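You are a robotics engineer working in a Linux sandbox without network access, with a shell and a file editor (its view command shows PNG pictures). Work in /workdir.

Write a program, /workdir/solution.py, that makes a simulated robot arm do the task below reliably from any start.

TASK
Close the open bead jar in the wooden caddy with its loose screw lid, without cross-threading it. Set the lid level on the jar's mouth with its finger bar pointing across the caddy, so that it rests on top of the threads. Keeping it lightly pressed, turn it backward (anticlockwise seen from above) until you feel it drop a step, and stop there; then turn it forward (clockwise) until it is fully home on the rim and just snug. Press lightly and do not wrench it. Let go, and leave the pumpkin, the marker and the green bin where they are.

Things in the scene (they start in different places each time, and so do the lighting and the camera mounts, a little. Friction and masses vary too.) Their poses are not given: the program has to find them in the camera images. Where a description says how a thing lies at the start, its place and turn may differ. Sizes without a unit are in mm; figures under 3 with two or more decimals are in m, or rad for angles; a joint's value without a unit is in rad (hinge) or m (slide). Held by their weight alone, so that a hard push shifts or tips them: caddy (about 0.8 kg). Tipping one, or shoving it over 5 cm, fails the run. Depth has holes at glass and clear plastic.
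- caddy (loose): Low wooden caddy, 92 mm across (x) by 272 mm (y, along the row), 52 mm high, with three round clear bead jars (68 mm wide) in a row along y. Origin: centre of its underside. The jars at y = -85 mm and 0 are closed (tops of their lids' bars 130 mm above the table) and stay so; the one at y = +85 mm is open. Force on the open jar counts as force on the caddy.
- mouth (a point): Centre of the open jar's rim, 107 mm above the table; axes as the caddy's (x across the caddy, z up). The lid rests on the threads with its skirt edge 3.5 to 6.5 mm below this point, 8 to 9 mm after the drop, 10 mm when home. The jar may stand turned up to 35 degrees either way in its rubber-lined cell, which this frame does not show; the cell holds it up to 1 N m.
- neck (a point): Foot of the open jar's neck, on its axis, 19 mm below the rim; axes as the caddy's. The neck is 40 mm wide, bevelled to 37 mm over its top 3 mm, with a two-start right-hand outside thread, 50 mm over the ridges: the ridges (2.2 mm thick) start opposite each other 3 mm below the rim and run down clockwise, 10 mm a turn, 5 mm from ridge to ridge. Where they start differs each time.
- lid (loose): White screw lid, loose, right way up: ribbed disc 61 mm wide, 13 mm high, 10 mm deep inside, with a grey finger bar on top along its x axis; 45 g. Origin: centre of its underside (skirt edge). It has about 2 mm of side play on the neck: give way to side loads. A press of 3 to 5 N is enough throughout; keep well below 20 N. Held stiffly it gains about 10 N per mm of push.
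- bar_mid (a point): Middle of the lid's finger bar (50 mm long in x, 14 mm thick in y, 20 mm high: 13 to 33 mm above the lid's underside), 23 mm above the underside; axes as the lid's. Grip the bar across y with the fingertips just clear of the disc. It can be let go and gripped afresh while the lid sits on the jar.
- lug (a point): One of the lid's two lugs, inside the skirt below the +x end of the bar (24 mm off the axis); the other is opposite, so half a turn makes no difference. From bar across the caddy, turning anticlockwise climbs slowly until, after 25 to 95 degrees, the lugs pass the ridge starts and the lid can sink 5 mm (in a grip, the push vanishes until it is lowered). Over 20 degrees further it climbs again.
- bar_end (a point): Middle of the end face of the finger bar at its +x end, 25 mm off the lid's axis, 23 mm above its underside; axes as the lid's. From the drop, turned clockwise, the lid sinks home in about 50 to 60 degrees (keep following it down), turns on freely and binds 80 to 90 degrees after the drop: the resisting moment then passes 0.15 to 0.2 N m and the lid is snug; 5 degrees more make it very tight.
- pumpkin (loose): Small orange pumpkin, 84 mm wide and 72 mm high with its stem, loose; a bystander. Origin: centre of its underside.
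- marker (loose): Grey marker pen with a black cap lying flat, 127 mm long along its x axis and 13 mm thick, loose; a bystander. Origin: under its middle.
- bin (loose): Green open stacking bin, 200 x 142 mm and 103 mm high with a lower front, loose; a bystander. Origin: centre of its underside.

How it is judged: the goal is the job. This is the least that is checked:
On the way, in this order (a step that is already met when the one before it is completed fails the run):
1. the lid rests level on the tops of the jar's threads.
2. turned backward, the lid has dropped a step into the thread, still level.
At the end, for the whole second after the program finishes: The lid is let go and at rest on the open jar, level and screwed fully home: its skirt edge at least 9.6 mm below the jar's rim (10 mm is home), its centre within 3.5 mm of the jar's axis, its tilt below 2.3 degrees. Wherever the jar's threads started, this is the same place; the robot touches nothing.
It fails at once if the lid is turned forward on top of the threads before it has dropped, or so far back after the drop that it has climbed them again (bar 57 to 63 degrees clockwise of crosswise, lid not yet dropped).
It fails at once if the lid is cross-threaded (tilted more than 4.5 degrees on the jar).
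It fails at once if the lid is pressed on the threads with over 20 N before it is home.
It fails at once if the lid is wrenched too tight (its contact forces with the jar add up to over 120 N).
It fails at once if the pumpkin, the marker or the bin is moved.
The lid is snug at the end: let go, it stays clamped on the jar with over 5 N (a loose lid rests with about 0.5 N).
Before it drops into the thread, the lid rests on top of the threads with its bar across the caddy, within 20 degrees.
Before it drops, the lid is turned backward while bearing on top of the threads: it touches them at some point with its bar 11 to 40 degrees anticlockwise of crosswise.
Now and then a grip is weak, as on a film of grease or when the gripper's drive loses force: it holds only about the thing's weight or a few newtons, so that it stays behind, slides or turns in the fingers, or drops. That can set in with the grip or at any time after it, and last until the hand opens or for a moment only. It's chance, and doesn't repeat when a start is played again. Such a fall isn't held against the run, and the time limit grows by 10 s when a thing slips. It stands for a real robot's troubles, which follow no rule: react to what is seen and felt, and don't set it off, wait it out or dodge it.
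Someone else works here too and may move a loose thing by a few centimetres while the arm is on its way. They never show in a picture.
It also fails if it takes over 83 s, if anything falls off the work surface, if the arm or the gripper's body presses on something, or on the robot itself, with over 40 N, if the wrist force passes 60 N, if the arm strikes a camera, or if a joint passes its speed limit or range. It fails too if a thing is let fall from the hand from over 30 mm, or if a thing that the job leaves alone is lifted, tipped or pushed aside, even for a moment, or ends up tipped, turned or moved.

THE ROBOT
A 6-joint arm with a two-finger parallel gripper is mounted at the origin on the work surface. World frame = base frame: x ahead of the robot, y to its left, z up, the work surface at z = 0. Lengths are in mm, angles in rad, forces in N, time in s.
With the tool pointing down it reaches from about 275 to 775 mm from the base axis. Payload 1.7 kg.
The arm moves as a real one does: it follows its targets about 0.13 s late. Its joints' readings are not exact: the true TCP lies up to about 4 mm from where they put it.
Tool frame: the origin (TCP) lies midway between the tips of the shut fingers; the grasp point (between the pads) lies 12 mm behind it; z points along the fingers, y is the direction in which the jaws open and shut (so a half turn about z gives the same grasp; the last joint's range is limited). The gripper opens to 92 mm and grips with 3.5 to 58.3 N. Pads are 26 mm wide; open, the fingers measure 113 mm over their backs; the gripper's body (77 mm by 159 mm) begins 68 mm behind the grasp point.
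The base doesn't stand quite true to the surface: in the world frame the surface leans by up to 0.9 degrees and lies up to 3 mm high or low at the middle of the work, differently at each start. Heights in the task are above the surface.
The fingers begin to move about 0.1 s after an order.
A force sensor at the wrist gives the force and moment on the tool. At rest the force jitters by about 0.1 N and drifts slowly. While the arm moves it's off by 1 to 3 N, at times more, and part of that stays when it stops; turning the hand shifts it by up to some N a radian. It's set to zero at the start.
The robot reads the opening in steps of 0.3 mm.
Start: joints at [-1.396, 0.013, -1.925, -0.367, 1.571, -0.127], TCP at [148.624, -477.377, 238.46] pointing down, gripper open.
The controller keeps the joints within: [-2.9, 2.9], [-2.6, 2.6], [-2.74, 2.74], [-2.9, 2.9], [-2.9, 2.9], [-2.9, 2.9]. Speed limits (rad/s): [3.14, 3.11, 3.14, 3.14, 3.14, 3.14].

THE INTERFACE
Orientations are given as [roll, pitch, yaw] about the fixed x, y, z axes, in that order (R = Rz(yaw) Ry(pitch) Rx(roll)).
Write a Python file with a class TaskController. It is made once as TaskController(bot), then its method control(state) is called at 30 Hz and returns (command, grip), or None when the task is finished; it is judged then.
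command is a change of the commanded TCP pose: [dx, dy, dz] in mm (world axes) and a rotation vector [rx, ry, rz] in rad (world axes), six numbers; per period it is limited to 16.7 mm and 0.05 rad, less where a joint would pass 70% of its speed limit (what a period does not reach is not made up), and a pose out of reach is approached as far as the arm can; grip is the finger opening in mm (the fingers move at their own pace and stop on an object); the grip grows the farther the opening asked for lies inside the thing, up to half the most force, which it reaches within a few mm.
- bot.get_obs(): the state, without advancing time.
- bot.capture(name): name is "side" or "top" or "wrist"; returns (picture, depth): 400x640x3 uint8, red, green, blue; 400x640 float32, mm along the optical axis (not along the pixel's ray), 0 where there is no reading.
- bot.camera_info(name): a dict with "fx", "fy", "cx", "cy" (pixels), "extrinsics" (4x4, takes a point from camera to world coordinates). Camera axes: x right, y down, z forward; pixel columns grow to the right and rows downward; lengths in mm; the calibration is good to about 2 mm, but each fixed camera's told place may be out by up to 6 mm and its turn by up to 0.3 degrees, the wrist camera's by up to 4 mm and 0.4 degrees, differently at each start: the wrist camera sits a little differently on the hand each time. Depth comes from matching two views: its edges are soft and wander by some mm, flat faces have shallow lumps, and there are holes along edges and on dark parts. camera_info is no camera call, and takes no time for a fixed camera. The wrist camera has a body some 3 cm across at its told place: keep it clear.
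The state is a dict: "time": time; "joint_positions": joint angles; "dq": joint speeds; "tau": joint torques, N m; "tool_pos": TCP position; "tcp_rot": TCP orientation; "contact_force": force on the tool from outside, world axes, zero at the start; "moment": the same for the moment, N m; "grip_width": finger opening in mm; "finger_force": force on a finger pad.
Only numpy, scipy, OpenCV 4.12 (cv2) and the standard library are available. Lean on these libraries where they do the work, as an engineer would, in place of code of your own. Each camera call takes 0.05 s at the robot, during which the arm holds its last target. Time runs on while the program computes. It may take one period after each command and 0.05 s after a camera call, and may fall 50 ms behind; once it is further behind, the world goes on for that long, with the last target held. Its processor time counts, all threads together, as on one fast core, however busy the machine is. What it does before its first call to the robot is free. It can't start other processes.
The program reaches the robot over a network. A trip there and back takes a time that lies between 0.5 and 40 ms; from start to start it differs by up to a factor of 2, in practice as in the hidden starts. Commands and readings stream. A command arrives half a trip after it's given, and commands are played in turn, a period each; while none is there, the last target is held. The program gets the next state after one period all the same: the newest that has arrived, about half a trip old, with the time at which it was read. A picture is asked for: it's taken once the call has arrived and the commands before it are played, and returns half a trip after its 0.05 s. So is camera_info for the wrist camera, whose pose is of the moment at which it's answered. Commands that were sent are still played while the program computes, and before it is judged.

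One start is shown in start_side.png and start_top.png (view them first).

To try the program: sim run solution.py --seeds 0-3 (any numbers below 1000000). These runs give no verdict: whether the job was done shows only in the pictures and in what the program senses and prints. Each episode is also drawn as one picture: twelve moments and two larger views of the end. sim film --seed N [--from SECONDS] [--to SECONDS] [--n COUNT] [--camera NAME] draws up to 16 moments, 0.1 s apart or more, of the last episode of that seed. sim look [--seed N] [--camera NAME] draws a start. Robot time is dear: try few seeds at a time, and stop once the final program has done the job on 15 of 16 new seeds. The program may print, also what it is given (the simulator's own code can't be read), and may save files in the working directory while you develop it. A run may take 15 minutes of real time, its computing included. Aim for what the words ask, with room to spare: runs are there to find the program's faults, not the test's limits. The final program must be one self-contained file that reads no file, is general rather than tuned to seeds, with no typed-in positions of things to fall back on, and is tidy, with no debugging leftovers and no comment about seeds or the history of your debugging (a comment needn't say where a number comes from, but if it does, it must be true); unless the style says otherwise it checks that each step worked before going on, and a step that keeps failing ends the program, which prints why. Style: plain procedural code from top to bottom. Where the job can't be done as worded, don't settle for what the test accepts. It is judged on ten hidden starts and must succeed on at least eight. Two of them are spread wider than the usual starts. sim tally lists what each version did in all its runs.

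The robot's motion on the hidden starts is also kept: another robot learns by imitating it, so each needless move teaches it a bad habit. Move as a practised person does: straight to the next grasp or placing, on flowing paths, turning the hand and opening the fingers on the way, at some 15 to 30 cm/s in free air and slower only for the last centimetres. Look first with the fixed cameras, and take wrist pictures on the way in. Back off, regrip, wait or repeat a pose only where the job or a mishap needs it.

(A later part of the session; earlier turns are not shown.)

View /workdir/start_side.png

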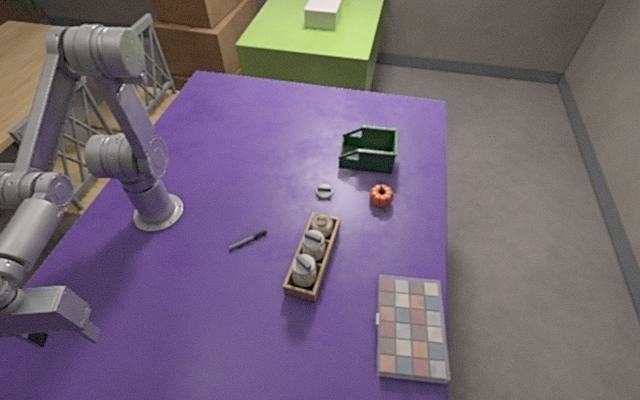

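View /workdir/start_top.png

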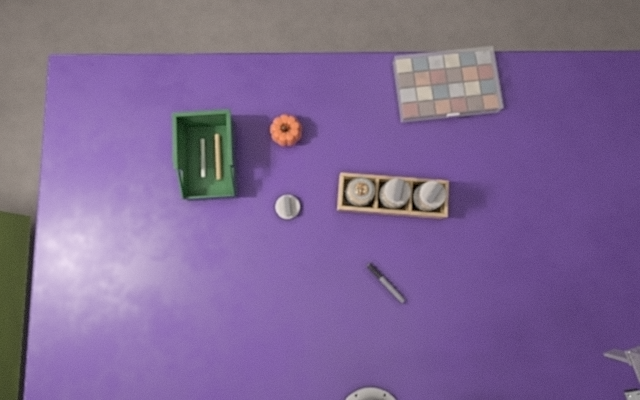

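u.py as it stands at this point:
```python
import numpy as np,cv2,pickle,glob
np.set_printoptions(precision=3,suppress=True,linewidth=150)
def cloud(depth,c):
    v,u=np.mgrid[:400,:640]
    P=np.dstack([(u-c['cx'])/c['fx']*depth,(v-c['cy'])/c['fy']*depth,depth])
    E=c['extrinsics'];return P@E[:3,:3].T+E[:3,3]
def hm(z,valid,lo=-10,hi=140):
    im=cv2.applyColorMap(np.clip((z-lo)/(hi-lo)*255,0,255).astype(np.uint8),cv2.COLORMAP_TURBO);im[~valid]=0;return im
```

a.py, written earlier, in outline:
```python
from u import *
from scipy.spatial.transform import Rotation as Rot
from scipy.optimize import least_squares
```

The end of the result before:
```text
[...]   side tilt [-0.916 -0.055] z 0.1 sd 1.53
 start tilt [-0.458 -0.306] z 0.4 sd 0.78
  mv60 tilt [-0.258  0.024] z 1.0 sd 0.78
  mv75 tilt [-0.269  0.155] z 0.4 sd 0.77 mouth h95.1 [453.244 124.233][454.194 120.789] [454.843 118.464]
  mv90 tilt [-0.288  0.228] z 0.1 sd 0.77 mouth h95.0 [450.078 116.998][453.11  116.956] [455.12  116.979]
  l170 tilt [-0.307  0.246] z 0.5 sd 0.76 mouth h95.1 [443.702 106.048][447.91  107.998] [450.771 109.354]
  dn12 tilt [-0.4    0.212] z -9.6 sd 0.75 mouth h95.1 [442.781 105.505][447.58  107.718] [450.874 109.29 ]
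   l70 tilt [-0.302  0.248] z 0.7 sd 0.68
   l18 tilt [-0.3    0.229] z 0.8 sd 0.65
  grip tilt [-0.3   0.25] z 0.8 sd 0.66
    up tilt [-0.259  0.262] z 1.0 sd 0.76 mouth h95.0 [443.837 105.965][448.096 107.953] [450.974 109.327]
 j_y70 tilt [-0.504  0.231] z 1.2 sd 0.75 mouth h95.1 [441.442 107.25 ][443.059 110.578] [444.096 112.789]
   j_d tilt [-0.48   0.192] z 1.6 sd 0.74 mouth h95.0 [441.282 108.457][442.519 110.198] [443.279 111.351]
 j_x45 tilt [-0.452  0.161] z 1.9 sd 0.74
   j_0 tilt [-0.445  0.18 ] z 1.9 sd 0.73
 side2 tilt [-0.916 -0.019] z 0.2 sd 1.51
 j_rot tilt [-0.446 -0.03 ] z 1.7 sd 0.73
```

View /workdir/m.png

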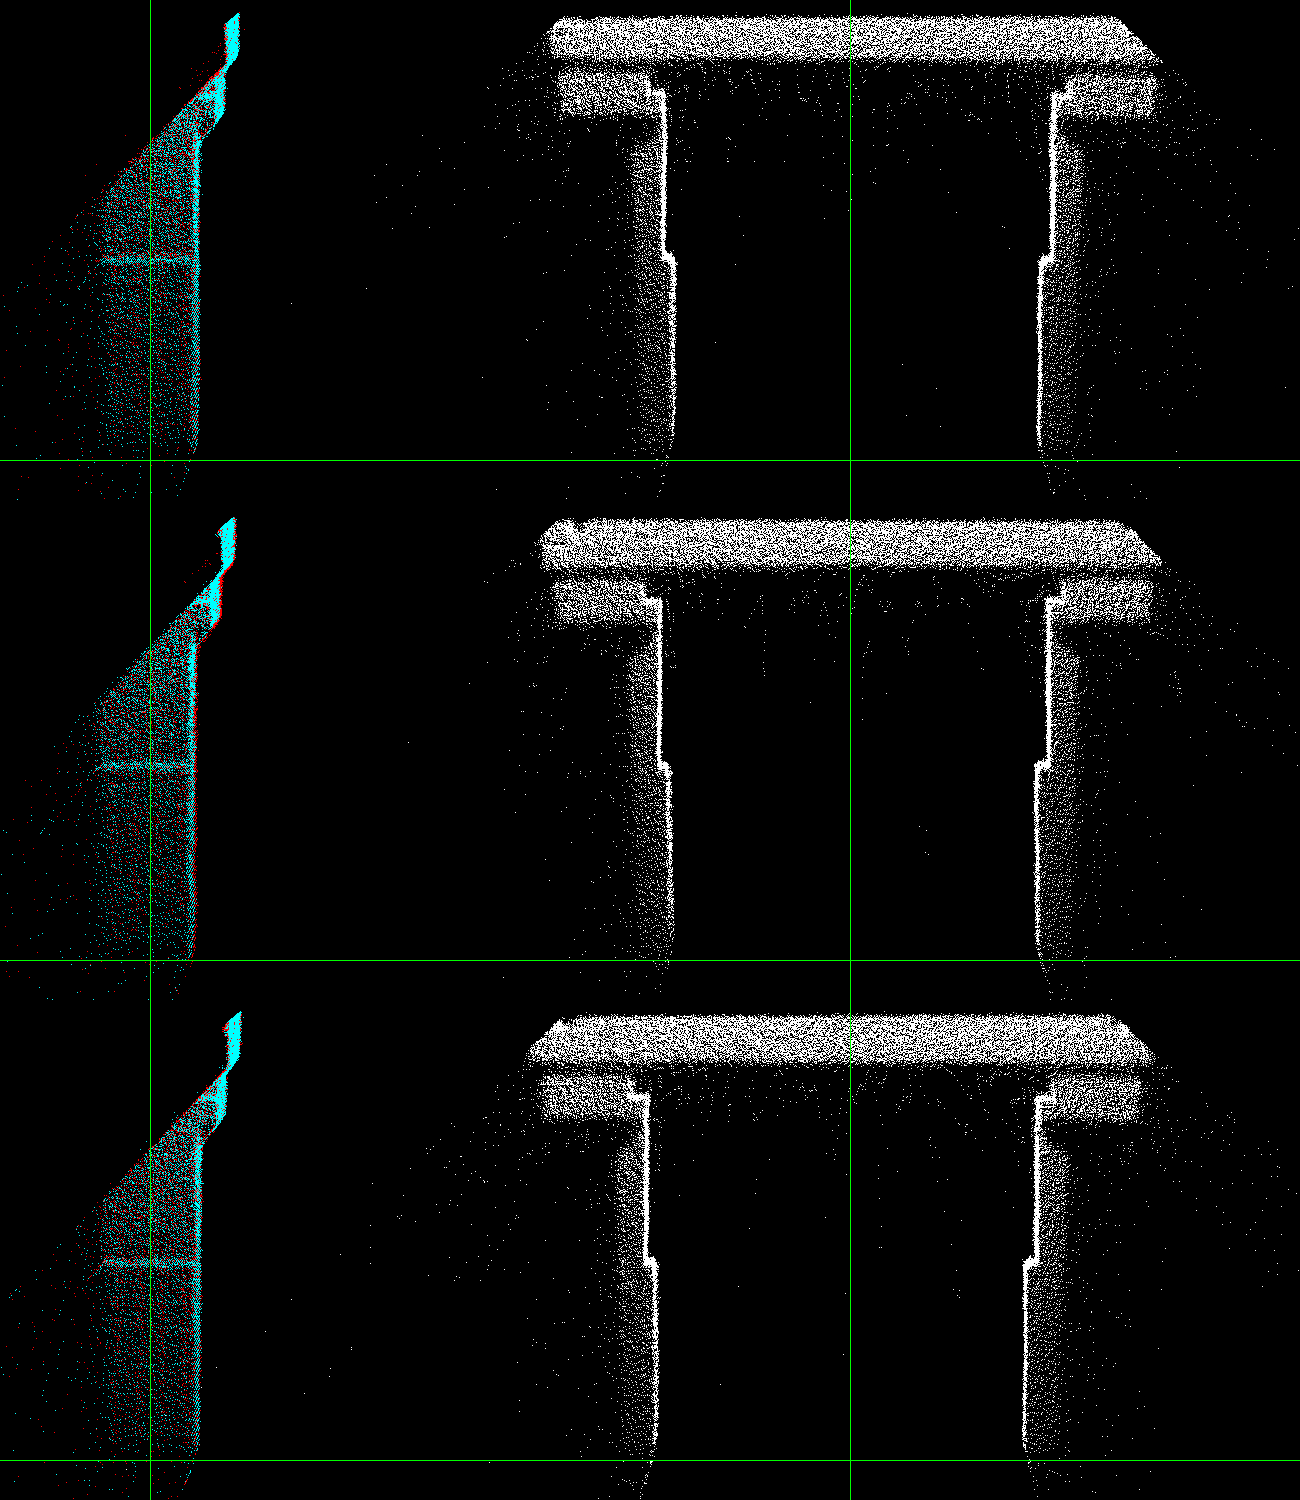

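```bash
cd /workdir; cat > a.py <<'E'
from u import *
from scipy.spatial.transform import Rotation as Rot
from scipy.optimize import least_squares
f=sorted(glob.glob('data/q*'))
def circ(xy):
    H=cv2.convexHull(xy.astype(np.float32))[:,0]
    return least_squares(lambda a:np.hypot(*(H-a[:2]).T)-a[2],[*xy.mean(0),30],loss='cauchy',f_scale=.5).x
def tf(p):
    o=p['o2'];Rt=Rot.from_euler('xyz',o['tcp_rot']).as_matrix();W=cloud(p['D'],p['c']);return W,(W-o['tool_pos'])@Rt,p['D']>0,Rt,o
ims=[]
for k in range(3):
    log,pics=pickle.load(open(f[k],'rb'));print('==',k);pp={p['tag']:p for p in pics}
    for t in('start','l170','mv60'):
        W,P,ok,Rt,o=tf(pp[t]);Q=P[ok&(pp[t]['D']<200)];w=o['grip_width']/2
        x,y,z=Q.T;out=[]
        for s in(1,-1):
            front=(z>-45)&(z<-12)&(s*y>w+2)&(x>4);inner=(z>-45)&(z<-10)&(x<6)&(x>-8)&(s*y>0)
            out+=[np.median(x[front]),np.median(y[inner])]
        st=(z>-105)&(z<-85)&(abs(x)<17)&(x>0)
        hh,e=np.histogram(z[(z>-58)&(z<-42)&(x<8)&(x>-10)],32,(-58,-42))
        m=(z>-108)&(z<-92)&(abs(y)<15)
        print(t,np.array(out),'xc %.2f yc %.2f'%((out[0]+out[2])/2,(out[1]+out[3])/2),'step',e[np.convolve(hh,[1,2,3,2,1],'same').argmax()]+.25,'body edge',np.percentile(z[(z<-92)&(abs(y)<15)],[50,90,97]))
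    W,P,ok,Rt,o=tf(pp['grip']);m=ok&(abs(P[...,0])<38.5)&(abs(P[...,1])<79.5)&(abs(P[...,1])>45)&(pp['grip']['D']>95)&(P[...,2]<-60);print('obst',m.sum(),P[m][:3])
    W,P,ok,Rt,o=tf(pp['up']);m=ok&(abs(P[...,0])<50)&(abs(P[...,1])<35)&(P[...,2]>-3)&(P[...,2]<15);z0=np.median(P[m][:,2]);m&=abs(P[...,2]-z0)<1.2
    m=cv2.morphologyEx(m.astype(np.uint8),cv2.MORPH_OPEN,np.ones((2,2)))>0;print('inhand',circ(P[m][:,:2]),z0)
    C=[];Rs=[]
    for t in('j_0','j_rot'):
        W,P,ok,Rt,o=tf(pp[t]);yaw=pp['j_0']['o2']['tcp_rot'][2];c=o['tool_pos'][:2]+85*np.array([np.sin(yaw),-np.cos(yaw)])
        m=ok&(np.hypot(*(W[...,:2]-c).transpose(2,0,1))<42)&(P[...,2]>20)&(P[...,2]<40);z0=np.median(W[m][:,2]);m&=abs(W[...,2]-z0)<1.3
        m=cv2.morphologyEx(m.astype(np.uint8),cv2.MORPH_OPEN,np.ones((2,2)))>0
        if m.sum()<100:continue
        C.append(circ(W[m][:,:2]));Rs.append(Rt[:2,:2]);print(t,C[-1],z0,m.sum())
    if len(C)==2:print('cam err in tool',np.linalg.solve(Rs[0]-Rs[1],(C[0]-C[1])[:2]))
    p=pp['side2'];W,P,ok,Rt,o=tf(p);Q=P[ok&(np.linalg.norm(P,axis=2)<260)&(P[...,2]<0)]
    im=np.zeros((500,1300,3),np.uint8)
    for q in Q:
        cv2.circle(im,(int(q[0]*2+300),int(q[2]*2+460)),1,(255,255,0));cv2.circle(im,(int(q[1]*2+900),int(q[2]*2+460)),1,(255,255,255))
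    cv2.rectangle(im,(300-77,100),(377,300),(0,255,0));cv2.rectangle(im,(900-159,100),(1059,300),(0,255,0));ims.append(im)
cv2.imwrite('m.png',np.vstack(ims))
E
python3 a.py 2>&1 | grep -v Warn
```

View /workdir/m.png

```text
== 0
start [ 11.453  47.538  11.591 -44.311] xc 11.52 yc 1.61 step -50.25 body edge [-105.847 -101.392 -100.186]
l170 [ 11.497  24.034  11.657 -20.549] xc 11.58 yc 1.74 step -50.25 body edge [-105.847 -101.39  -100.193]
mv60 [ 11.516  24.137  11.628 -20.496] xc 11.57 yc 1.82 step -50.25 body edge [-105.842 -101.403 -100.138]
obst 268 [[ 36.49  -45.357 -60.049]
 [ 36.184 -45.317 -60.25 ]
 [ 38.108 -48.359 -65.431]]
inhand [-2.692  2.339 30.087] 6.3482536608145335
j_0 [ 605.562 -135.586   30.667] 112.85221553516973 2655
j_rot [ 622.281 -147.08    17.848] 113.79984531287533 681
cam err in tool [-11.658   6.813]
== 1
start [ 10.384  46.733  11.026 -45.088] xc 10.70 yc 0.82 step -48.75 body edge [-104.718  -99.901  -98.722]
l170 [ 10.565  23.356  10.999 -21.694] xc 10.78 yc 0.83 step -48.75 body edge [-104.611  -99.872  -98.596]
mv60 [ 10.218  25.718  10.91  -19.257] xc 10.56 yc 3.23 step -48.75 body edge [-104.883 -100.022  -98.718]
obst 40 [[ -0.533  47.725 -68.429]
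 [ -3.964 -45.86  -65.574]
 [ -7.03   51.72  -62.146]]
inhand [12.092  1.827 29.542] 6.582366011681692
j_0 [ 428.681 -239.203   30.246] 106.74722188814562 2686
j_rot [ 432.92  -243.592   30.372] 106.52822579942101 728
cam err in tool [-3.919  1.06 ]
== 2
start [ 11.943  43.815  11.328 -48.583] xc 11.64 yc -2.38 step -49.25 body edge [-105.627 -100.668  -99.382]
l170 [ 11.962  20.414  11.515 -24.891] xc 11.74 yc -2.24 step -49.25 body edge [-105.653 -100.705  -99.374]
mv60 [ 13.418  22.06   13.397 -23.333] xc 13.41 yc -0.64 step -49.75 body edge [-105.939 -100.977  -99.69 ]
obst 58 [[  3.063 -45.774 -66.855]
 [  1.747 -45.736 -65.265]
 [  0.657 -45.938 -63.949]]
inhand [ 6.574 -1.592 30.098] 0.8088866180451406
j_0 [465.081  14.415  31.105] 111.90369888689915 3148
j_rot [468.533  41.023  16.173] 112.1601943736487 974
cam err in tool [ 5.222 17.07 ]
```

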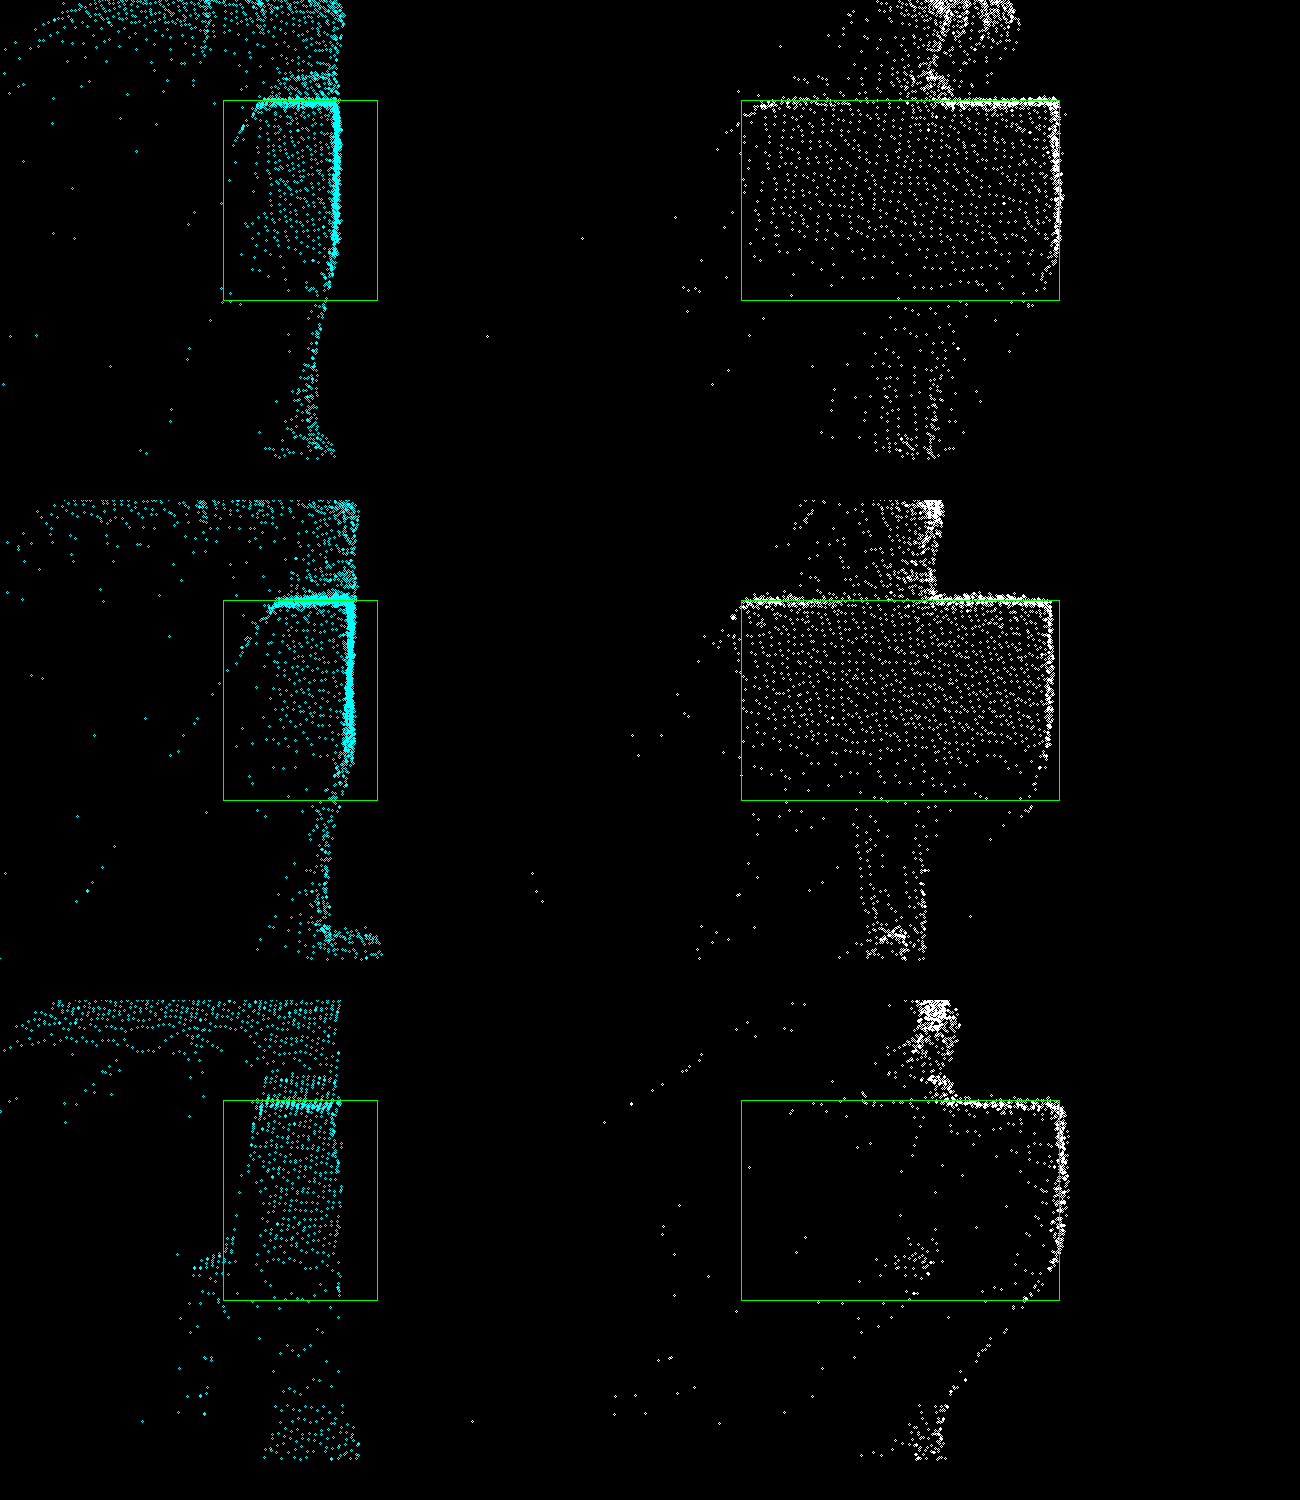

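```bash
cd /workdir; cat > solution.py <<'E'
"""Screw the loose lid onto the open bead jar in the caddy.

The job is one procedure, close_jar(), near the end of this file. Whatever moves the
arm is a generator that yields one command per control period. Units: mm, rad, N, N m, s.
"""
from types import SimpleNamespace

import cv2
import numpy as np
from scipy.optimize import least_squares
from scipy.spatial.transform import Rotation

cv2.setNumThreads(1)

PERIOD = 1 / 30
CAPTURE_TIME = 0.05
DEG = np.pi / 180

# The things.
LID_RADIUS, DISC_HEIGHT, BAR_HEIGHT, BAR_THICKNESS = 30.5, 13.0, 20.0, 14.0
RIM_HEIGHT, HOME_DEPTH, JAR_SPACING = 107.0, 10.0, 85.0
BEAD_HEIGHT = 95.0
THREAD_RISE = 10.0 / (2 * np.pi)

# The hand. Finger landmarks are in the tool frame, as the wrist camera shows them.
FINGER_FACE_X, PAD_ROOT_Z = 11.7, -49.5
OPEN, SHUT = 40.0, 4.0
TIP_CLEARANCE = 2.0

# The motion.
FAST, TURN_RATE = 290.0, 1.3
CARRY_HEIGHT = 140.0
PRESS, SNUG_MOMENT = 4.5, 0.17


class Failure(Exception):
    """The job cannot go on."""


class Mishap(Exception):
    """A step went wrong and may be tried again."""


# ---------------------------------------------------------------- geometry

def wrap_half_turn(angle):
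    return (angle + np.pi / 2) % np.pi - np.pi / 2


def heading(vector):
    return np.arctan2(vector[1], vector[0])


def rotation_of(state):
    return Rotation.from_euler("xyz", state["tcp_rot"])


def yaw_of(rotation):
    return heading(rotation.apply([1.0, 0.0, 0.0]))


def level(arm, yaw):
    """Tool orientation square to the table, with its x axis at this yaw."""
    lean = Rotation.from_rotvec(np.cross([0.0, 0.0, 1.0], arm.up))
    return lean * Rotation.from_euler("xyz", [np.pi, 0.0, yaw])


def fit_plane(points, plane, tolerances):
    """Refine z = plane . (x, y, 1) on the points within ever tighter tolerances of it."""
    design = np.c_[points[:, :2], np.ones(len(points))]
    for tolerance in tolerances:
        near = np.abs(design @ plane - points[:, 2]) < tolerance
        if near.sum() < 20:
            break
        plane = np.linalg.lstsq(design[near], points[near, 2], rcond=None)[0]
    return plane


def normal_of(plane):
    normal = np.array([-plane[0], -plane[1], 1.0])
    return normal / np.linalg.norm(normal)


def above(points, plane):
    return points[..., 2] - plane[0] * points[..., 0] - plane[1] * points[..., 1] - plane[2]


def distance_xy(points, centre):
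    return np.hypot(points[..., 0] - centre[0], points[..., 1] - centre[1])


# ---------------------------------------------------------------- seeing

def unproject(depth, info):
    rows, columns = np.indices(depth.shape, np.float32)
    x = (columns - np.float32(info["cx"])) / np.float32(info["fx"])
    y = (rows - np.float32(info["cy"])) / np.float32(info["fy"])
    return cv2.merge([x * depth, y * depth, depth])


def calibrate_wrist(arm):
    """Place the wrist camera on the hand: its told pose, shifted to fit the fingers it sees."""
    _, depth = arm.bot.capture("wrist")
    info = arm.bot.camera_info("wrist")
    state = arm.bot.get_obs()
    to_tool = rotation_of(state).inv().as_matrix()
    told = info["extrinsics"]
    mount = to_tool @ np.c_[told[:3, :3], told[:3, 3] - state["tool_pos"]]
    x, y, z = cv2.transform(unproject(depth, info), mount)[(depth > 0) & (depth < 200)].T
    along_pad = (z > -42) & (z < -12)
    inner = (np.abs(x) < 6) & (np.abs(y) < 60)
    middle = np.mean([np.median(y[along_pad & inner & (side * y > 0)]) for side in (1, -1)])
    outward = np.abs(y - middle) - state["grip_width"] / 2
    face = np.median(x[along_pad & (outward > 1.5) & (outward < 10) & (x > 0)])
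    root = np.median(z[inner & (z > -58) & (z < -41) & (outward > 0.7) & (outward < 1.9)])
    error = np.array([face - FINGER_FACE_X, middle, root - PAD_ROOT_Z])
    mount[:, 3] -= np.clip(np.nan_to_num(error), -5, 5)
    arm.wrist_info, arm.mount = info, mount


def look(arm, camera):
    """Take a picture; return its world points and their heights above the table it shows."""
    before = arm.bot.get_obs()
    picture, depth = arm.bot.capture(camera)
    if camera == "wrist":
        # The arm may be moving, so its pose is interpolated to the moment of exposure.
        after = arm.bot.get_obs()
        share = max(0.0, 1 - CAPTURE_TIME / max(after["time"] - before["time"], CAPTURE_TIME))
        turn = (rotation_of(after) * rotation_of(before).inv()).as_rotvec()
        tool_rot = Rotation.from_rotvec(share * turn) * rotation_of(before)
        tool_pos = before["tool_pos"] + share * (after["tool_pos"] - before["tool_pos"])
        info, pose = arm.wrist_info, tool_rot.as_matrix() @ arm.mount
        pose[:, 3] += tool_pos
    else:
        tool_pos, tool_rot = before["tool_pos"], rotation_of(before)
        info = arm.bot.camera_info(camera)
        pose = info["extrinsics"][:3]
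    points = cv2.transform(unproject(depth, info), pose)
    valid = depth > 0
    sample = points[::6, ::6][valid[::6, ::6]]
    sample = sample[(sample[:, 0] > 100) & (distance_xy(sample, (0, 0)) < 900)]
    table = fit_plane(sample, np.zeros(3), (25, 8, 4, 3))
    return SimpleNamespace(
        points=points, valid=valid, table=table, height=above(points, table.astype(np.float32)),
        pale=cv2.cvtColor(picture, cv2.COLOR_RGB2HSV)[..., 1] < 75,
        eye=pose[:, 3], focal=info["fx"], tool_pos=tool_pos, tool_rot=tool_rot,
        grip_width=before["grip_width"])


def patches(view, mask, height, min_width):
    """Connected parts of a mask that are at least min_width wide, as pixel masks."""
    size = int(min_width * view.focal / (view.eye[2] - height)) | 1
    mask = cv2.morphologyEx(mask.astype(np.uint8), cv2.MORPH_CLOSE, np.ones((3, 3), np.uint8))
    mask = cv2.morphologyEx(mask, cv2.MORPH_OPEN,
                            cv2.getStructuringElement(cv2.MORPH_ELLIPSE, (size, size)))
    count, labels = cv2.connectedComponents(mask)
    return [labels == label for label in range(1, count)]


def long_axis(points):
    return wrap_half_turn(heading(np.linalg.eigh(np.cov(points[:, :2].T))[1][:, 1]))


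def spot_lid(view):
    """Rough place and bar direction of the lid lying on the table, or None."""
    mask = view.valid & view.pale & (view.height > 7) & (view.height < 42)
    best, least_misfit = None, 30.0
    for patch in patches(view, mask, DISC_HEIGHT, 20):
        points = view.points[patch & mask]
        if len(points) < 50:
            continue
        centre, sides, _ = cv2.minAreaRect(points[:, :2].copy())
        misfit = np.abs(np.array(sides) - 2 * LID_RADIUS).sum()
        if misfit < least_misfit and 230 < np.hypot(*centre) < 820:
            bar = points[points[:, 2] >= np.percentile(points[:, 2], 78)]
            base = np.r_[centre, view.table @ [*centre, 1.0]]
            best, least_misfit = SimpleNamespace(pos=base, yaw=long_axis(bar)), misfit
    return best


def measure_lid(view, guess, reach=8.0):
    """Pose of an upright lid whose underside is near guess, from a wrist view, or None."""
    rise = view.points[..., 2] - guess[2] - DISC_HEIGHT
    points = view.points[view.valid & (rise > -9) & (rise < BAR_HEIGHT + 9)]
    points = points[distance_xy(points, guess) < LID_RADIUS + reach]
    x, y, z = view.tool_rot.inv().apply(points - view.tool_pos).reshape(-1, 3).T
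    outward = np.abs(y) - view.grip_width / 2
    points = points[~((np.abs(x) < 16) & (outward > -1.5) & (outward < 14) & (z < 1))]
    low = points[points[:, 2] < guess[2] + DISC_HEIGHT + 10]
    if len(low) < 300:
        return None
    plane = fit_plane(low, np.array([0.0, 0.0, np.median(low[:, 2])]), (5, 3, 2, 1.2, 1.2))
    lift = above(points, plane)
    disc, bar = points[np.abs(lift) < 1.2], points[np.abs(lift - BAR_HEIGHT) < 2]
    if len(disc) < 300 or len(bar) < 100:
        return None
    outline = cv2.convexHull(disc[:, :2].copy())[:, 0]
    fit = least_squares(lambda centre: distance_xy(outline, centre) - (LID_RADIUS - 0.3),
                        cv2.minEnclosingCircle(outline)[0], loss="cauchy", f_scale=0.7)
    bar = bar[distance_xy(bar, fit.x) < LID_RADIUS]
    if np.median(np.abs(fit.fun)) > 1.5 or len(bar) < 100:
        return None
    normal = normal_of(plane)
    base = np.r_[fit.x, plane @ [*fit.x, 1.0]] - DISC_HEIGHT * normal
    return SimpleNamespace(pos=base, normal=normal, yaw=long_axis(bar),
                           height=above(base, view.table))


def spot_jar(view):
    """The open jar's rim centre and the yaw across the caddy, or None.

    The glass gives no depth, so the beads seen through the mouth form an island in a hole.
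    """
    mask = view.valid & (view.height > BEAD_HEIGHT - 10) & (view.height < 136)
    mouths, closed = [], []
    for patch in patches(view, mask, RIM_HEIGHT, 14):
        seen = patch & mask
        points, height = view.points[seen], np.median(view.height[seen])
        centre, sides, _ = cv2.minAreaRect(points[:, :2].copy())
        border = (cv2.dilate(patch.astype(np.uint8), np.ones((7, 7), np.uint8)) > 0) & ~patch
        if height > RIM_HEIGHT - 2 and 45 < min(sides) and max(sides) < 78:
            closed.append(np.array(centre))
        elif height < RIM_HEIGHT - 4 and max(sides) < 45 and view.valid[border].mean() < 0.25:
            # The island is bounded by the rim above and the beads below: its middle is
            # on the jar's axis halfway between them.
            middle = points.mean(axis=0)
            way_up = ((RIM_HEIGHT - BEAD_HEIGHT) / 2) / (view.eye[2] - middle[2])
            mouths.append((middle + way_up * (view.eye - middle))[:2])
    for mouth in mouths:
        row = [c for c in closed if abs(np.linalg.norm(mouth - c) - JAR_SPACING) < 10]
        if row:
            rim = np.r_[mouth, view.table @ [*mouth, 1.0] + RIM_HEIGHT]
            along = np.r_[mouth - row[0], 0.0] / np.linalg.norm(mouth - row[0])
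            return SimpleNamespace(rim=rim, along=along,
                                   yaw=wrap_half_turn(heading(along) - np.pi / 2))
    return None


def neighbour_of(view, jar):
    """The lid of the closed jar next to the open one, or None."""
    return measure_lid(view, jar.rim - JAR_SPACING * jar.along - [0, 0, HOME_DEPTH], reach=12)


def tallest_near(view, place):
    near = view.valid & (view.height < 136) & (distance_xy(view.points, place) < 105)
    return float(np.percentile(view.height[near], 99)) if near.any() else CARRY_HEIGHT


# ---------------------------------------------------------------- moving

def command(arm, pos, rot):
    """Spend one period heading for this pose."""
    shift, turn = pos - arm.pos, (rot * arm.rot.inv()).as_rotvec()
    shift = shift * min(1.0, 16.0 / max(np.linalg.norm(shift), 1e-9))
    turn = turn * min(1.0, 0.049 / max(np.linalg.norm(turn), 1e-9))
    arm.pos, arm.rot = arm.pos + shift, Rotation.from_rotvec(turn) * arm.rot
    arm.velocity = shift / PERIOD
    yield np.r_[shift, turn], arm.grip


def pause(arm, seconds):
    for _ in range(round(seconds / PERIOD)):
        yield from command(arm, arm.pos, arm.rot)


def sweep(arm, pos, rot, end_velocity=(0.0, 0.0, 0.0), speed=FAST, stop_if=None):
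    """Follow a cubic from the present pose and velocity; return False if stopped early."""
    start, start_rot, start_velocity = arm.pos, arm.rot, arm.velocity
    gap, end_velocity = pos - start, np.asarray(end_velocity)
    turn = (rot * start_rot.inv()).as_rotvec()
    distance = np.linalg.norm(gap)
    carried = max(0.0, (start_velocity + end_velocity) @ gap / max(distance, 1e-9))
    seconds = max(1.5 * distance / (speed + carried / 4), 1.5 * np.linalg.norm(turn) / TURN_RATE,
                  np.sqrt(distance / 300), 0.2)
    steps = int(np.ceil(seconds / PERIOD))
    for u in np.arange(1, steps + 1) / steps:
        ease = u * u * (3 - 2 * u)
        drift = steps * PERIOD * u * (1 - u) * ((1 - u) * start_velocity - u * end_velocity)
        yield from command(arm, start + ease * gap + drift,
                           Rotation.from_rotvec(ease * turn) * start_rot)
        if stop_if and stop_if():
            return False
    return True


def load(arm, zero=0.0):
    """Force and moment on the tool, smoothed over two readings, less a zero reading."""
    return np.mean(arm.loads[-2:], axis=0) - zero


def resting_load(arm):
    return np.mean(arm.loads[-6:], axis=0)


def shut_fingers(arm):
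    arm.grip = SHUT
    for _ in range(30):
        yield from pause(arm, PERIOD)
        if arm.state["finger_force"] > 20 or not arm.state["grip_width"] > BAR_THICKNESS - 3:
            break
    yield from pause(arm, 0.1)


def open_fingers(arm):
    arm.grip = OPEN
    for _ in range(30):
        yield from pause(arm, PERIOD)
        if arm.state["grip_width"] > BAR_THICKNESS + 12:
            break


def holding(arm):
    return abs(arm.state["grip_width"] - BAR_THICKNESS) < 3


# ---------------------------------------------------------------- the steps

def grasp_pose(arm, lid, yaw_near):
    yaw = yaw_near + wrap_half_turn(lid.yaw - yaw_near)
    return lid.pos + (DISC_HEIGHT + TIP_CLEARANCE) * arm.up, level(arm, yaw)


def pick_lid(arm, lid, jar):
    arm.grip = OPEN
    for hover, sink_rate in ((120, 130), (42, 80)):
        pos, rot = grasp_pose(arm, lid, jar.yaw)
        yield from sweep(arm, pos + hover * arm.up, rot, -sink_rate * arm.up)
        view = look(arm, "wrist")
        rough = spot_lid(view)
        lid = measure_lid(view, rough.pos)
        print("lid", rough, lid)
    pos, rot = grasp_pose(arm, lid, yaw_of(arm.rot))
    yield from sweep(arm, pos, rot, speed=80)
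    yield from pause(arm, 0.1)
    yield from shut_fingers(arm)
    return lid


def lid_in_hand(arm, view):
    guess = view.tool_pos + view.tool_rot.apply([0, 0, DISC_HEIGHT + TIP_CLEARANCE + 2])
    lid = measure_lid(view, guess, reach=14)
    arm.offset = view.tool_rot.inv().apply(lid.pos - view.tool_pos)
    print("held", arm.offset, view.tool_rot.inv().apply(lid.normal) / DEG, (lid.yaw - yaw_of(view.tool_rot)) / DEG)


def hand_for(arm, lid_pos, yaw):
    rot = level(arm, yaw)
    return lid_pos - rot.apply(arm.offset), rot


def guide(arm, seat, zero, turn_rate, sink_rate):
    """One period of turning the lid about its axis and lowering it, yielding to side loads."""
    side = load(arm, zero)[:2]
    excess = max(0.0, np.linalg.norm(side) - 2.0)
    seat.pos[:2] += side / max(np.linalg.norm(side), 1e-9) * min(1.2 * excess, 5.0) * PERIOD
    seat.pos -= sink_rate * PERIOD * arm.up
    seat.yaw += turn_rate * PERIOD
    yield from command(arm, *hand_for(arm, seat.pos, seat.yaw))


def close_jar(arm):
    top, side = look(arm, "top"), look(arm, "side")
    calibrate_wrist(arm)
    arm.up = (normal_of(top.table) + normal_of(side.table)) / 2
    lid, jar = spot_lid(top), spot_jar(top)
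    print(lid, jar, spot_lid(side), spot_jar(side))
    lift = max(55.0, tallest_near(top, lid.pos))
    lid = yield from pick_lid(arm, lid, jar)
    arm.offset = np.array([0, 0, DISC_HEIGHT + TIP_CLEARANCE])
    yield from sweep(arm, arm.pos + lift * arm.up, arm.rot, 170 * arm.up)
    spot = jar.rim + 72 * jar.along + (CARRY_HEIGHT - RIM_HEIGHT) * arm.up
    yield from sweep(arm, *hand_for(arm, spot, jar.yaw), -60 * jar.along)
    view = look(arm, "wrist")
    lid_in_hand(arm, view)
    jar = spot_jar(view)
    print(jar, neighbour_of(view, jar))
    yield from sweep(arm, *hand_for(arm, jar.rim + 10 * arm.up, jar.yaw), -25 * arm.up, speed=150)
    view = look(arm, "wrist")
    lid_in_hand(arm, view)
    print(neighbour_of(view, jar))
    seat = SimpleNamespace(pos=jar.rim + 1 * arm.up, yaw=jar.yaw)
    yield from sweep(arm, *hand_for(arm, seat.pos, seat.yaw), -5 * arm.up, speed=30)
    zero = resting_load(arm)
    arm.mark("touch", jar, zero)
    for _ in range(150):
        push = load(arm, zero)[2]
        if push > 2.0:
            break
        yield from guide(arm, seat, zero, 0.0, 3.5)
    yield from pause(arm, 0.2)
    print("touch", measure_lid(look(arm, "wrist"), seat.pos))
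    arm.mark("back", jar, zero)
    rate = 0.0
    while seat.yaw - jar.yaw < 110 * DEG:
        push = load(arm, zero)[2]
        if push < 1.0 and seat.yaw - jar.yaw > 15 * DEG:
            break
        rate = min(rate + 4 * DEG, 30 * DEG)
        yield from guide(arm, seat, zero, rate, 0.25 * (PRESS - push) - THREAD_RISE * rate)
    arm.mark("drop", jar, zero)
    for _ in range(90):
        if load(arm, zero)[2] > 2.0:
            break
        yield from guide(arm, seat, zero, 0.0, 4.0)
    yield from pause(arm, 0.2)
    print("drop", measure_lid(look(arm, "wrist"), seat.pos))
    arm.mark("fwd", jar, zero)
    drop_yaw, rate = seat.yaw, 0.0
    while drop_yaw - seat.yaw < 115 * DEG:
        felt = load(arm, zero)
        if felt[5] > SNUG_MOMENT:
            break
        gone = drop_yaw - seat.yaw
        rate = min(rate + 4 * DEG, 40 * DEG if gone < 65 * DEG else 10 * DEG)
        follow = THREAD_RISE * rate if gone < 55 * DEG else 0.0
        yield from guide(arm, seat, zero, -rate, 0.25 * (PRESS - felt[2]) + follow)
    arm.mark("snug", jar, zero)
    yield from pause(arm, 0.4)
    yield from open_fingers(arm)
    yield from sweep(arm, arm.pos + 45 * arm.up, arm.rot)
    yield from pause(arm, 0.3)
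    view = look(arm, "wrist")
    print("end", measure_lid(view, seat.pos), neighbour_of(view, jar), seat)


class TaskController:
    def __init__(self, bot):
        state = bot.get_obs()
        self.arm = SimpleNamespace(bot=bot, state=state, loads=[], grip=OPEN, velocity=np.zeros(3),
                                   pos=np.array(state["tool_pos"]), rot=rotation_of(state))
        self.job = close_jar(self.arm)

    def control(self, state):
        self.arm.state = state
        self.arm.loads.append(np.r_[state["contact_force"], state["moment"]])
        try:
            return next(self.job, None)
        except Failure as reason:
            print("Stopped:", reason)
            return None
E
cat > hook.py <<'E'

# ---- development logging
import pickle as _pk, time as _tm, traceback as _tb
np.set_printoptions(precision=2,suppress=True,linewidth=200)
_Base=TaskController
class _Bot:
    def __init__(s,b,L): s.b=b;s.L=L
    def get_obs(s): return s.b.get_obs()
    def camera_info(s,n):
        c=s.b.camera_info(n);s.L['info'][n]=c;return c
    def capture(s,n):
        o=s.b.get_obs();r=s.b.capture(n);s.L['pics'].append(dict(n=n,im=r[0],D=r[1],before=o,after=s.b.get_obs()));return r
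class TaskController(_Base):
    def __init__(s,bot):
        s.L=dict(log=[],pics=[],info={},marks=[]);super().__init__(_Bot(bot,s.L))
        s.arm.mark=lambda *a:s.L['marks'].append((s.arm.state['time'],)+a)
    def control(s,st):
        try: r=super().control(st)
        except Exception: print(_tb.format_exc());r=None
        g=s.job;names=[];loc={}
        while g is not None and getattr(g,'gi_frame',None):
            names.append(g.gi_frame.f_code.co_name);loc.update(g.gi_frame.f_locals);g=g.gi_yieldfrom
        j=loc.get('jar');z=loc.get('zero',getattr(loc.get('seat'),'zero',None))
        s.L['log'].append(dict(st,cmd=s.arm.pos.copy(),cyaw=yaw_of(s.arm.rot),grip=s.arm.grip,where=names,jar=None if j is None else (j.rim.copy(),j.yaw),zero=None if z is None else np.array(z),off=getattr(s.arm,'offset',None)))
        if r is None:
            s.L['mount']=getattr(s.arm,'mount',None);s.L['up']=getattr(s.arm,'up',None)
            f=f'data/r{_tm.time_ns()%10**13}.pkl';_pk.dump(s.L,open(f,'wb'));print('LOG',f)
        return r
E
cat > run.sh <<'E'
cat solution.py hook.py > dev.py; sim run dev.py --seeds $1
E
cat > t.py <<'E'
# offline check of perception on probe data
from u import *
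import solution as S,time
from types import SimpleNamespace as NS
for f in sorted(glob.glob('data/q*')):
    log,pics=pickle.load(open(f,'rb'));pp={p['tag']:p for p in pics};print('==')
    class B:
        def capture(s,n):s.k=1;return s.p['im'],s.p['D']
        def camera_info(s,n):return s.p['c']
        def get_obs(s):
            if s.k: s.k=0;return s.p['o']
            return [l for l in log if l['time']<=s.p['t0']+1e-6][-1]
    b=B();arm=NS(bot=b);b.p=pp['start'];b.k=0;S.calibrate_wrist(arm);print(arm.mount[:,3]-[80.68,-3.21,-160.63])
    for t in pp:
        b.p=pp[t];b.k=0;t0=time.process_time();v=S.look(arm,t if t=='top' else 'side' if 'side' in t else 'wrist');l=S.spot_lid(v);m=l and t not in('top','side') and S.measure_lid(v,l.pos);t1=time.process_time();j=S.spot_jar(v);t2=time.process_time()
        n=j and t[0]=='j' and S.neighbour_of(v,j)
        print(t,'%d %d ms'%((t1-t0)*1e3,(t2-t1)*1e3),l and (l.pos,round(l.yaw,3)),m and (m.pos,round(m.yaw,3),round(m.height,2),m.normal[:2]*57.3),j and (j.rim,round(float(j.yaw),3)),n and (n.pos,round(n.height,2),round(np.linalg.norm((n.pos-j.rim)[:2]),1)))
E
python3 t.py | sed 's/np.float64//g;s/array//g'
```

```text
==
[ 0.118 -1.592  0.711]
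top 8 4 ms (([543.585, 322.635,   8.152]), (0.159)) False (([643.213, -54.346, 111.392]), -0.378) False
side 10 3 ms (([538.643, 326.363,   5.017]), (0.152)) False (([637.72 , -52.56 , 107.171]), -0.4) False
start 5 1 ms None None None None
mv60 5 1 ms None None None None
mv75 9 1 ms (([541.164, 327.802,   8.717]), (0.224)) (([541.605, 326.081,   8.678]), (0.216), (-0.01), ([-0.682, -1.073])) None None
mv90 10 3 ms (([541.428, 323.909,   7.618]), (0.223)) (([541.036, 323.075,   7.547]), (0.226), (-0.05), ([-0.384, -0.933])) None None
l170 11 3 ms (([542.625, 324.107,   6.95 ]), (0.207)) (([541.737, 323.98 ,   6.821]), (0.215), (-0.12), ([-0.25 , -1.015])) None None
dn12 11 3 ms (([542.006, 323.827,   5.398]), (0.218)) (([541.732, 323.855,   5.235]), (0.213), (-0.16), ([ 0.029, -0.784])) None None
l70 13 5 ms (([542.068, 322.466,   6.939]), (0.219)) (([542.072, 323.091,   6.595]), (0.221), (-0.36), ([-0.024, -0.981])) None None
l18 17 17 ms (([541.966, 319.308,   6.834]), (0.285)) (([542.455, 322.419,   6.474]), (0.216), (-0.45), ([-0.13 , -1.122])) None None
grip 9 16 ms None None None None
up 5 2 ms None None None None
j_y70 5 4 ms None None None None
j_d 4 5 ms None None None None
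j_x45 7 6 ms None None None None
j_0 5 5 ms None None None None
side2 5 5 ms None None None None
j_rot 5 3 ms None None None None
==
[ 1.04  -0.843 -1.167]
top 6 2 ms (([544.524, 197.112,   3.091]), (0.101)) False (([ 465.252, -156.161,  105.767]), -0.321) False
side 5 5 ms (([541.905, 201.212,   2.748]), (0.148)) False (([ 464.276, -153.83 ,  104.7  ]), -0.376) False
start 5 2 ms None None None None
mv60 10 4 ms (([539.185, 198.989,   2.249]), (0.059)) (([538.987, 196.113,   2.353]), (0.042), (0.12), ([-0.349, -0.882])) None None
mv75 10 3 ms (([540.333, 198.843,   2.832]), (0.06)) (([539.229, 197.118,   2.82 ]), (0.058), (0.01), ([-0.498, -0.646])) None None
mv90 11 2 ms (([555.844, 189.581,   2.897]), (0.074)) (([556.061, 188.599,   2.904]), (0.07), (0.02), ([-0.426, -0.508])) None None
l170 11 2 ms (([555.906, 189.39 ,   2.765]), (0.084)) (([556.269, 189.734,   2.773]), (0.08), (0.0), ([-0.557, -0.806])) None None
dn12 12 3 ms (([555.325, 188.89 ,   2.633]), (0.097)) (([555.96 , 189.478,   2.593]), (0.097), (-0.05), ([-0.474, -0.661])) None None
l70 14 6 ms (([555.406, 189.086,   2.483]), (0.077)) (([555.99 , 189.552,   2.513]), (0.082), (0.02), ([-0.485, -0.582])) None None
l18 17 17 ms (([554.945, 190.792,   2.394]), (0.125)) (([556.158, 189.766,   2.459]), (0.077), (0.07), ([-0.421, -0.551])) None None
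grip 16 17 ms (([563.706, 199.245,   2.568]), (0.093)) (([556.008, 198.672,   2.688]), (0.083), (0.2), ([-0.637, -0.243])) None None
up 6 2 ms None None None None
j_y70 7 4 ms None None None None
j_d 6 5 ms None None None None
j_x45 7 5 ms None None None None
j_0 6 5 ms None None None None
side2 5 7 ms None None None None
j_rot 6 4 ms None None None None
==
[-0.199  2.348 -0.571]
top 4 2 ms (([555.609, 246.948,  -4.85 ]), (-1.304)) False (([437.338, 114.036, 103.242]), 0.361) False
side 4 3 ms (([562.061, 235.493,  -1.009]), (-1.355)) False None None
start 4 1 ms None None None None
mv60 4 3 ms None None None None
mv75 9 4 ms (([561.871, 242.623,   2.39 ]), (-1.251)) (([561.231, 242.215,   2.355]), (-1.266), (-0.04), ([ 0.048, -0.258])) None None
mv90 9 3 ms (([562.937, 235.963,   1.742]), (-1.206)) (([561.992, 241.798,   1.826]), (-1.278), (0.06), ([ 0.163, -0.046])) None None
l170 9 3 ms (([561.568, 240.309,   1.476]), (-1.265)) (([561.906, 240.903,   1.509]), (-1.265), (0.03), ([ 0.103, -0.251])) None None
dn12 10 3 ms (([562.129, 241.33 ,   1.473]), (-1.264)) (([561.901, 240.655,   1.49 ]), (-1.269), (0.02), ([ 0.363, -0.208])) None None
l70 13 7 ms (([561.374, 240.943,   1.554]), (-1.263)) (([561.384, 240.154,   1.689]), (-1.266), (0.14), ([ 0.336, -0.202])) None None
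l18 16 21 ms (([560.613, 240.443,   1.582]), (-1.257)) (([562.336, 240.339,   1.656]), (-1.273), (0.08), ([ 0.395, -0.134])) None None
grip 15 21 ms (([558.969, 229.222,   1.553]), (-1.326)) (([556.394, 239.359,   1.857]), (-1.337), (0.24), ([-0.207, -0.094])) None None
up 4 3 ms None None None None
j_y70 4 4 ms None None None None
j_d 5 5 ms None None None None
j_x45 5 6 ms None None None None
j_0 5 5 ms None None None None
side2 4 4 ms None None None None
j_rot 5 4 ms None None None None
```

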